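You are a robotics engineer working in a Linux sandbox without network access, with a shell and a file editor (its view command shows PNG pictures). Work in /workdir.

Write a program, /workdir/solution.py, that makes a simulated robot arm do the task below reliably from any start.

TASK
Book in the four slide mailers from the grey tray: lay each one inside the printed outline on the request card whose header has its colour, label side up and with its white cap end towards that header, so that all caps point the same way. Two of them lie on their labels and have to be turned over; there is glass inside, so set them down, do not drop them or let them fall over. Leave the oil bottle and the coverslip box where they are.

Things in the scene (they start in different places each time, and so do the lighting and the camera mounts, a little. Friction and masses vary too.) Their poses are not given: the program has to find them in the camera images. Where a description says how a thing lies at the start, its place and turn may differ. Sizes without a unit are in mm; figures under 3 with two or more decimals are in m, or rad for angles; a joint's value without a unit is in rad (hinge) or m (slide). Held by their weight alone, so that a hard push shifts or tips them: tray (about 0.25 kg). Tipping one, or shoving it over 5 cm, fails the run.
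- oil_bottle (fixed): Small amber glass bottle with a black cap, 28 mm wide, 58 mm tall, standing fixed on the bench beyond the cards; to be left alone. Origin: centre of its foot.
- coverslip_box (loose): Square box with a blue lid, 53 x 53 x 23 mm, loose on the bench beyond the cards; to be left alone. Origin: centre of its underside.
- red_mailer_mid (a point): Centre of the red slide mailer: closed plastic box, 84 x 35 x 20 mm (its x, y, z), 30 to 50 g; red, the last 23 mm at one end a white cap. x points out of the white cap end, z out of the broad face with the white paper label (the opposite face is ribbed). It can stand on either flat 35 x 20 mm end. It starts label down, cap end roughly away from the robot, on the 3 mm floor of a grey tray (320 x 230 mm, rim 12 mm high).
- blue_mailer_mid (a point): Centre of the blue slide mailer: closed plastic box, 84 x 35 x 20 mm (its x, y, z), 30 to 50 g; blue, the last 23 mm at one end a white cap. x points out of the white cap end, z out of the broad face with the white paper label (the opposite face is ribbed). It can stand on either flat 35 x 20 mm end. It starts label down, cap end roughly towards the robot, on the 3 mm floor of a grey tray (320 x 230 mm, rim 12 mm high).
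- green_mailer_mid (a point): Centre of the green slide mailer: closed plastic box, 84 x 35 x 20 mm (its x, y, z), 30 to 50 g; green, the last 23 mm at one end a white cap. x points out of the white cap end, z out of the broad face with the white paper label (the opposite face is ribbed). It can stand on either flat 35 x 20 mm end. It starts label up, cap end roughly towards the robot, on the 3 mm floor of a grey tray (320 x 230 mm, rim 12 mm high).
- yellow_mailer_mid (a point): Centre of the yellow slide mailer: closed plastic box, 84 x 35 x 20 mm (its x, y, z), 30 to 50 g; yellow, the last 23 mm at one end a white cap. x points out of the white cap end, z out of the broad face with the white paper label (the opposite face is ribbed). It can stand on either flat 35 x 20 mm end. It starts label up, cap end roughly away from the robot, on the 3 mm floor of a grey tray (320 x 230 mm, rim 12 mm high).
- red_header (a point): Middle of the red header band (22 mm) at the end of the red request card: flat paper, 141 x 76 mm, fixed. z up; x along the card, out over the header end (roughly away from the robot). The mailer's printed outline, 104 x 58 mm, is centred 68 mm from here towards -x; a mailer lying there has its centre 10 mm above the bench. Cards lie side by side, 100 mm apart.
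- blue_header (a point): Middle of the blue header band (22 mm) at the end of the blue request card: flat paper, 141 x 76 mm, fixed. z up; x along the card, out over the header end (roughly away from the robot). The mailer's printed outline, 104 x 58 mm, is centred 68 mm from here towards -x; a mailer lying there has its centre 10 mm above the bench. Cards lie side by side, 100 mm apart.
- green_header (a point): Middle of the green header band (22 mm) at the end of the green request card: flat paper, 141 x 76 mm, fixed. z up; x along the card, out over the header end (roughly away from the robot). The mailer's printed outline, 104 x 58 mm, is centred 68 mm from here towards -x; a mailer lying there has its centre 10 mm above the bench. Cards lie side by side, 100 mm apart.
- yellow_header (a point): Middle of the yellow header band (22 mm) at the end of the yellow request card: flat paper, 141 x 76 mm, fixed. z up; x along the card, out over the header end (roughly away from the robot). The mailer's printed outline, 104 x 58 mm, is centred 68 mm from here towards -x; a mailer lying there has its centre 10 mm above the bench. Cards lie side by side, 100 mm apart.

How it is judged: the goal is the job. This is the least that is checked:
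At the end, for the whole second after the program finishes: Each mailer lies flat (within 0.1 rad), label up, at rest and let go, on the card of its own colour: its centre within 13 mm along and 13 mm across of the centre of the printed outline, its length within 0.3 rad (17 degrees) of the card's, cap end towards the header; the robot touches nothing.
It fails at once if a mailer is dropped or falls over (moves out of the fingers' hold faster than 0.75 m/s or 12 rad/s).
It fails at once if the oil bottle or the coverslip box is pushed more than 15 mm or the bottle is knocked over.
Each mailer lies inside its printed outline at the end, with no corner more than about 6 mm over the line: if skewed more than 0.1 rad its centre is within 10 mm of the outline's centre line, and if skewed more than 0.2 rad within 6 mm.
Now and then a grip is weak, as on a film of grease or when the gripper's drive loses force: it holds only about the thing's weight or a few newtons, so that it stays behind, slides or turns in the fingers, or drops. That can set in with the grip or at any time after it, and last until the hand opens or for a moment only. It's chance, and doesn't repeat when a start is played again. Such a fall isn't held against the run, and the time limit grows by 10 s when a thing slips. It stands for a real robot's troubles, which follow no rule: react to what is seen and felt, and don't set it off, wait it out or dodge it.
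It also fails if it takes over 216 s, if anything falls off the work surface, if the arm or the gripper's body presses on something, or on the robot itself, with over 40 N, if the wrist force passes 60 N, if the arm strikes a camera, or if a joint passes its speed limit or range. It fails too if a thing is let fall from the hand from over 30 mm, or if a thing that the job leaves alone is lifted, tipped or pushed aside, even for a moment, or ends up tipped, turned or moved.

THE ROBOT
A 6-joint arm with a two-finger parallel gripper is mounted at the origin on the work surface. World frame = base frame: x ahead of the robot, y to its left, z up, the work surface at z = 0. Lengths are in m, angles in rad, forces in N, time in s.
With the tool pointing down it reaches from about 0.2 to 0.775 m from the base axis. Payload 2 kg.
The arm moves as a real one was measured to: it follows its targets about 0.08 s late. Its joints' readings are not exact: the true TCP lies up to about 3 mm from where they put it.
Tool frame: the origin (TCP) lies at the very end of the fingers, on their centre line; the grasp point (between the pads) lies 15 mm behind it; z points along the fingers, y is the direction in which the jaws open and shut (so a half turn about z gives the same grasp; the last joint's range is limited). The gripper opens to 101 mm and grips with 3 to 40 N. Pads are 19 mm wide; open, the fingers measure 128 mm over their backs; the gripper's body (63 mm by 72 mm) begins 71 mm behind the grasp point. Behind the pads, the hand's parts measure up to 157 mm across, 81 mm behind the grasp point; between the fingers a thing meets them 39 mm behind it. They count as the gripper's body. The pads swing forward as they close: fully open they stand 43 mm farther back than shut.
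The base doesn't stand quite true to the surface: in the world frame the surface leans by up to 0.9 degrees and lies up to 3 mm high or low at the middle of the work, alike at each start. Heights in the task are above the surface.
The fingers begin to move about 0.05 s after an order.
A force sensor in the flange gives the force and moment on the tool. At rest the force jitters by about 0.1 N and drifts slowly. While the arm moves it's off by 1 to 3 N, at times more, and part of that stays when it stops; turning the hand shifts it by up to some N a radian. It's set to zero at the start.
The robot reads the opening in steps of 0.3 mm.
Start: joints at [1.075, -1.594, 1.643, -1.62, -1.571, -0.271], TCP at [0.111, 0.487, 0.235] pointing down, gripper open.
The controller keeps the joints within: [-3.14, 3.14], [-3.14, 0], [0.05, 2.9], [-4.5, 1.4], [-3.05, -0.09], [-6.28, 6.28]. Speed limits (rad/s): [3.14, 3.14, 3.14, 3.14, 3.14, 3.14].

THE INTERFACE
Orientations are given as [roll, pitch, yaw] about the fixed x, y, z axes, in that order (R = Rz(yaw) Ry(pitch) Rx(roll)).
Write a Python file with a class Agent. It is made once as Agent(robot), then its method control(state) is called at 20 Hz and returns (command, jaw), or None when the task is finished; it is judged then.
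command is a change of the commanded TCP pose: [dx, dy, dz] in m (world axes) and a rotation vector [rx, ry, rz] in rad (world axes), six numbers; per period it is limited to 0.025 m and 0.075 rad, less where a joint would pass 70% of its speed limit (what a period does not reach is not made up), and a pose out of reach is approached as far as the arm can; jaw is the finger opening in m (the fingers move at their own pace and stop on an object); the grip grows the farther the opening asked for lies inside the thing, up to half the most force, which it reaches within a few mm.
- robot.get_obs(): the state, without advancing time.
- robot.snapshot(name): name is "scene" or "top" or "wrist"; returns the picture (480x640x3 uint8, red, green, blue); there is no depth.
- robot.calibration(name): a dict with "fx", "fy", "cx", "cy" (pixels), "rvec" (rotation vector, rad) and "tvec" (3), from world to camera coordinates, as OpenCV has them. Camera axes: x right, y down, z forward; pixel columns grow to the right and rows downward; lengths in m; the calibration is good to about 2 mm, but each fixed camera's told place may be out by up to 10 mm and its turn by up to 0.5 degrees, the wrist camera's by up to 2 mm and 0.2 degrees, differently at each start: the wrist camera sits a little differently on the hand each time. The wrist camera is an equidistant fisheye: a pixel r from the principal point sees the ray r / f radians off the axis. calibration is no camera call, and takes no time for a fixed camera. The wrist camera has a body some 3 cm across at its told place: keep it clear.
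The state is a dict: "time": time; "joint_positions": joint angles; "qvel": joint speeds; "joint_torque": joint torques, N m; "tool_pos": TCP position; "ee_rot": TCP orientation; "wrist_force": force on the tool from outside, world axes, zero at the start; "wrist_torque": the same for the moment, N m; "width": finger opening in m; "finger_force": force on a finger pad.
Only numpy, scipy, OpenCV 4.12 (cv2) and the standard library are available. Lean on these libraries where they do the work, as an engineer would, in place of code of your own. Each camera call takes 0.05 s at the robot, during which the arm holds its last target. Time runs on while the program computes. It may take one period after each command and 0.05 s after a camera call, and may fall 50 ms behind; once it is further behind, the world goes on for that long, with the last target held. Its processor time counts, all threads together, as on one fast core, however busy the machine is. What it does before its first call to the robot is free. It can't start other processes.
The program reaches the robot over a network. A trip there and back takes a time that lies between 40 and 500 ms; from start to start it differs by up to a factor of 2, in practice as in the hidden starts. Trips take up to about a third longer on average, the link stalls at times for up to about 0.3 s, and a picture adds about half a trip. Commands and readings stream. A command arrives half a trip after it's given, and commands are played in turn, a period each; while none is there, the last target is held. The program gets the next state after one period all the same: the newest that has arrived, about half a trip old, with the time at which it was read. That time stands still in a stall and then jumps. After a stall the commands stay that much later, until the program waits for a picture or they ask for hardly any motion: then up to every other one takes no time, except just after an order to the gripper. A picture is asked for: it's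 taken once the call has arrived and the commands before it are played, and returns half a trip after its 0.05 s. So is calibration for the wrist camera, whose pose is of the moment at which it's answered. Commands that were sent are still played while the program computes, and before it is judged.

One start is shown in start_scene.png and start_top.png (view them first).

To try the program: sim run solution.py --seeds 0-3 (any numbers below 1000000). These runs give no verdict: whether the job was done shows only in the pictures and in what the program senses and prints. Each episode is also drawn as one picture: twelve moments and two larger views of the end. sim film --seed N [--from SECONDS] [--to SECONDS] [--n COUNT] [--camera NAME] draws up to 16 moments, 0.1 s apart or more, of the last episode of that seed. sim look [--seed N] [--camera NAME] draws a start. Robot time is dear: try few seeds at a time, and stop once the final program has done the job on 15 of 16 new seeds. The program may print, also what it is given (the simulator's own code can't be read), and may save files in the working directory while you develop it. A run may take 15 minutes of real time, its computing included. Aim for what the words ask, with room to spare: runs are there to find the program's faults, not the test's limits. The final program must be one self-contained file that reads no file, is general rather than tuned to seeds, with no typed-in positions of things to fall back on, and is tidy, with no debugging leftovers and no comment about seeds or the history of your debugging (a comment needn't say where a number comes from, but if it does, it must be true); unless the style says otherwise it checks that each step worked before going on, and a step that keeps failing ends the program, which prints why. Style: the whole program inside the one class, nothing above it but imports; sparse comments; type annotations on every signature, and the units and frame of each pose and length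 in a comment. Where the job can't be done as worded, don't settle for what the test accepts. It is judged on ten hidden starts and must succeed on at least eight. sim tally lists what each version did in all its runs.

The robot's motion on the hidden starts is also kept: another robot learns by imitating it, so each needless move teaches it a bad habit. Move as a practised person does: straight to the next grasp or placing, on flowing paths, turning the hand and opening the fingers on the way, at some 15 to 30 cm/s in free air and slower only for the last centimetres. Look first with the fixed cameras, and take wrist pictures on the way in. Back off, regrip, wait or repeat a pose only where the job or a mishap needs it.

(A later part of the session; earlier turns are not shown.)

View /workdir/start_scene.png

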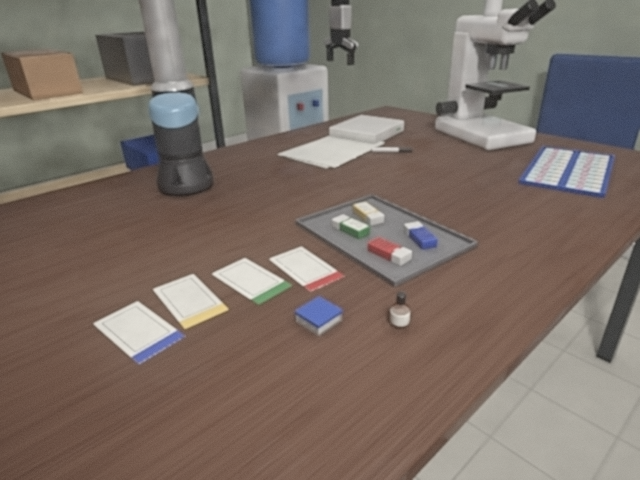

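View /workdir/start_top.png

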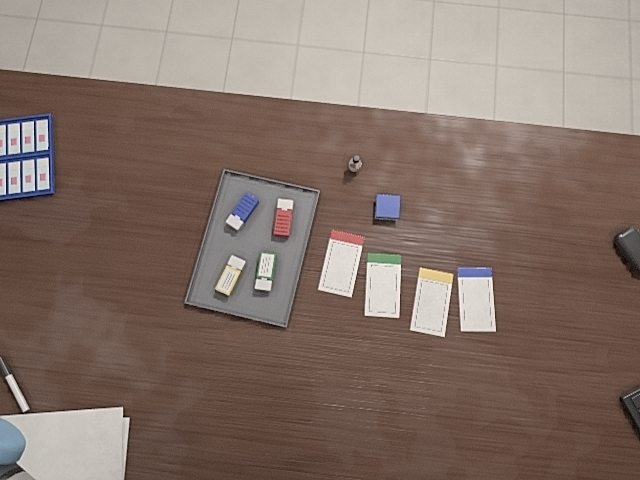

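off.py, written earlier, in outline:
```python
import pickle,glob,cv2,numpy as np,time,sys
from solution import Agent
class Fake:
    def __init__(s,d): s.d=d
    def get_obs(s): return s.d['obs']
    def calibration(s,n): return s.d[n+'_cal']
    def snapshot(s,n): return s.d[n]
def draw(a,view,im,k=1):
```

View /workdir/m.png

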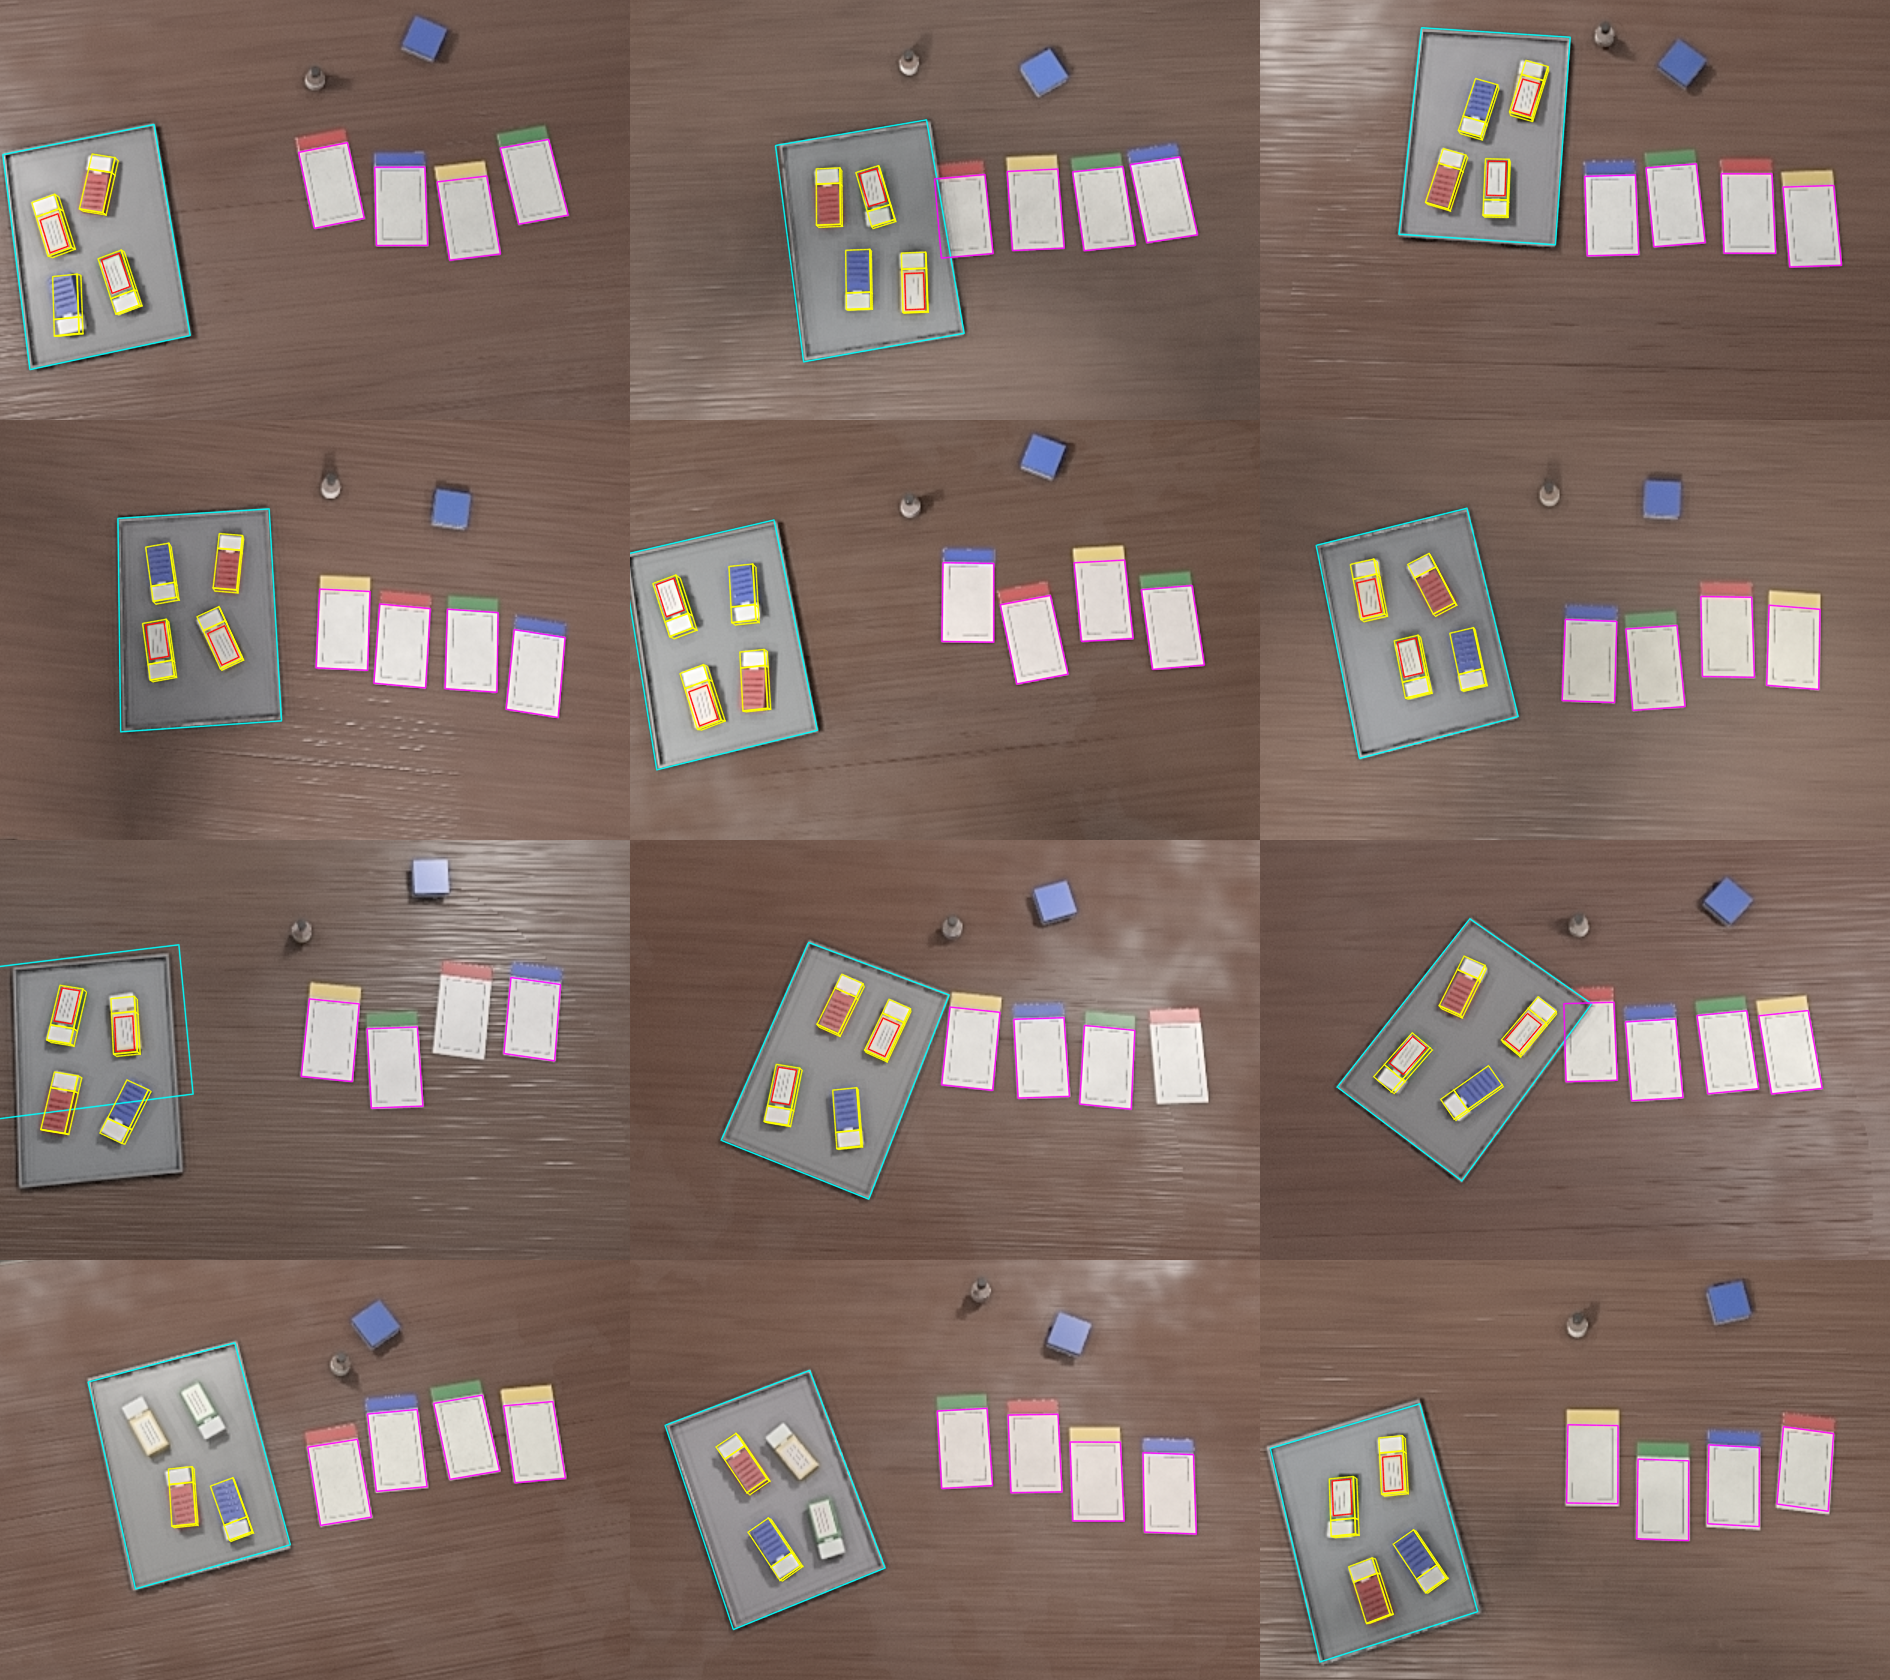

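```bash
cd /workdir; cat > st.py <<'E'
from off import *
ds=D+[dict(D[0],top=cv2.imread(f'looks/t{s}.png')[...,::-1].copy()) for s in range(10,46)]
for i,d in enumerate(ds):
    a=Agent(Fake(d))
    try: a._survey()
    except RuntimeError as e: pass
    v=a._top_view();g,b=a._bench_map(v)
    m=lambda k: np.median(b[k],0).astype(int)
    print(i,*[m(a._covers(g,a.cards[c],a.HEADER,-.004)) for c in a.COLOURS],'pap',m(a._covers(g,a.cards['green'],a.PAPER)),'tray',m(a._covers(g,a.tray,a.TRAY)),'wood',m(a._covers(g,a.tray,a.TRAY,.04)&~a._covers(g,a.tray,a.TRAY,.01)))
for i,(x,y) in ((12,(466,970-840)),(13,(1175-630,1016-840))): print(ds[i]['top'][int((y+190)/1.5),int((x+170)/1.5)])
E
python3 st.py
```

```text
0 [186  94  93] [ 89 103 171] [ 95 138  97] [212 189 130] pap [200 198 193] tray [157 155 156] wood [128 107  98]
1 [170  89  87] [100 115 183] [109 150 110] [215 192 133] pap [206 203 197] tray [131 130 132] wood [118  97  88]
2 [176  89  87] [ 91 105 167] [ 98 140 100] [201 180 123] pap [207 206 201] tray [149 147 149] wood [120  96  86]
3 [196 100  99] [ 95 109 178] [107 154 109] [230 205 140] pap [221 218 213] tray [157 157 158] wood [121  95  83]
4 [193 110 107] [105 116 181] [116 156 117] [228 203 141] pap [227 224 220] tray [118 114 117] wood [109  86  77]
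5 [198 103 101] [100 117 191] [104 152 108] [227 204 139] pap [219 213 208] tray [163 163 164] wood [127 104  92]
6 [193 107 106] [ 95 108 173] [101 144 104] [223 198 137] pap [214 210 209] tray [136 137 138] wood [115  89  78]
7 [192 114 110] [ 95 105 163] [113 147 111] [228 204 143] pap [205 201 190] tray [134 134 136] wood [112  93  83]
8 [195 108 106] [ 99 110 172] [116 160 117] [219 195 136] pap [217 210 202] tray [157 151 155] wood [124 101  92]
9 [196 103 100] [ 96 110 179] [111 157 112] [229 204 141] pap [227 224 211] tray [124 122 124] wood [113  91  80]
10 [207 137 134] [106 119 187] [108 153 110] [216 193 133] pap [222 219 212] tray [127 128 128] wood [105  87  79]
11 [173  92  91] [ 94 105 163] [100 137 101] [196 176 121] pap [197 192 188] tray [150 147 150] wood [126 103  94]
12 [84 67 59] [115 125 184] [112 149 114] [215 192 136] pap [213 211 209] tray [125 124 127] wood [103  85  78]
13 [97 77 68] [127 135 190] [164 186 160] [226 203 146] pap [228 224 220] tray [141 138 138] wood [108  84  73]
14 [194 107 106] [103 118 188] [110 153 112] [227 204 143] pap [219 215 209] tray [135 137 136] wood [111  84  72]
15 [177  95  94] [ 86  98 157] [ 99 136 100] [204 182 126] pap [198 197 192] tray [136 136 137] wood [123 101  91]
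16 [201 116 114] [107 122 195] [130 172 132] [217 196 135] pap [231 223 220] tray [139 135 139] wood [107  87  77]
17 [173 103 101] [107 118 181] [117 158 118] [231 208 152] pap [228 225 218] tray [131 128 129] wood [109  86  78]
18 [196 113 112] [130 136 191] [111 155 114] [228 203 142] pap [228 225 224] tray [139 137 140] wood [110  90  81]
19 [201 120 116] [111 122 184] [112 153 112] [221 198 136] pap [221 218 209] tray [159 157 155] wood [122  99  88]
20 [176  93  92] [ 85  98 165] [ 98 139 101] [201 179 123] pap [210 206 204] tray [128 122 127] wood [116  96  88]
21 [190 107 105] [124 133 188] [116 151 116] [221 199 145] pap [213 211 201] tray [141 139 139] wood [110  89  79]
22 [193  98  96] [ 90 105 173] [101 146 103] [225 199 136] pap [216 211 205] tray [159 156 161] wood [119  92  82]
23 [204 127 125] [135 141 198] [126 163 125] [232 209 155] pap [222 214 208] tray [147 142 145] wood [111  87  76]
24 [194 106 104] [110 122 188] [112 156 113] [227 204 145] pap [225 222 217] tray [133 129 132] wood [109  90  82]
25 [176  91  90] [ 93 104 166] [101 142 103] [209 186 129] pap [206 203 200] tray [139 138 140] wood [113  91  82]
26 [182  99  97] [106 119 179] [111 150 113] [220 198 142] pap [212 210 202] tray [131 132 132] wood [106  85  76]
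27 [178  90  88] [ 83  99 163] [ 97 141  99] [215 193 132] pap [204 206 192] tray [147 145 145] wood [113  94  85]
28 [194 113 111] [ 94 105 166] [135 164 133] [215 191 133] pap [224 219 216] tray [137 133 134] wood [112  86  77]
29 [205 110 108] [101 116 190] [118 163 119] [238 212 149] pap [238 234 231] tray [141 136 138] wood [111  84  72]
30 [167  80  78] [ 83  97 159] [ 97 140  99] [212 189 128] pap [210 207 203] tray [146 145 145] wood [124 103  93]
31 [193 100  98] [ 94 109 175] [109 151 111] [225 200 135] pap [219 217 207] tray [123 117 120] wood [122  97  85]
32 [190 107 106] [116 124 181] [144 171 141] [227 203 151] pap [219 214 208] tray [127 124 126] wood [102  82  75]
33 [207 121 117] [131 138 197] [130 170 128] [235 212 155] pap [236 229 219] tray [126 123 124] wood [105  82  71]
34 [188 110 110] [ 99 109 172] [114 149 114] [212 190 137] pap [213 210 209] tray [138 139 140] wood [117  91  81]
35 [182  91  89] [ 94 109 179] [103 149 105] [216 193 131] pap [220 217 213] tray [154 153 154] wood [131 102  88]
36 [190 123 121] [102 113 175] [108 146 108] [213 192 136] pap [210 208 201] tray [120 120 123] wood [105  85  77]
37 [119 161 119] [139 146 205] [119 161 119] [236 211 158] pap [221 213 207] tray [135 132 135] wood [105  78  68]
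38 [183 101  99] [104 114 175] [105 141 104] [219 194 134] pap [213 209 205] tray [157 155 155] wood [125 100  90]
39 [196 130 127] [120 127 182] [126 154 123] [210 187 133] pap [209 202 194] tray [133 133 133] wood [105  85  76]
40 [192 122 120] [110 119 178] [116 150 115] [215 191 136] pap [203 198 194] tray [132 129 132] wood [113  93  85]
41 [185  99  97] [ 94 109 177] [104 149 106] [221 199 134] pap [209 207 198] tray [138 139 140] wood [121  99  88]
42 [177  86  85] [101 115 184] [103 148 106] [218 194 135] pap [219 217 214] tray [162 160 163] wood [122  96  85]
43 [180 100  98] [ 96 106 160] [ 97 138  98] [224 200 137] pap [197 194 185] tray [147 143 145] wood [125  98  86]
[202 134 133]
[229 178 175]
```

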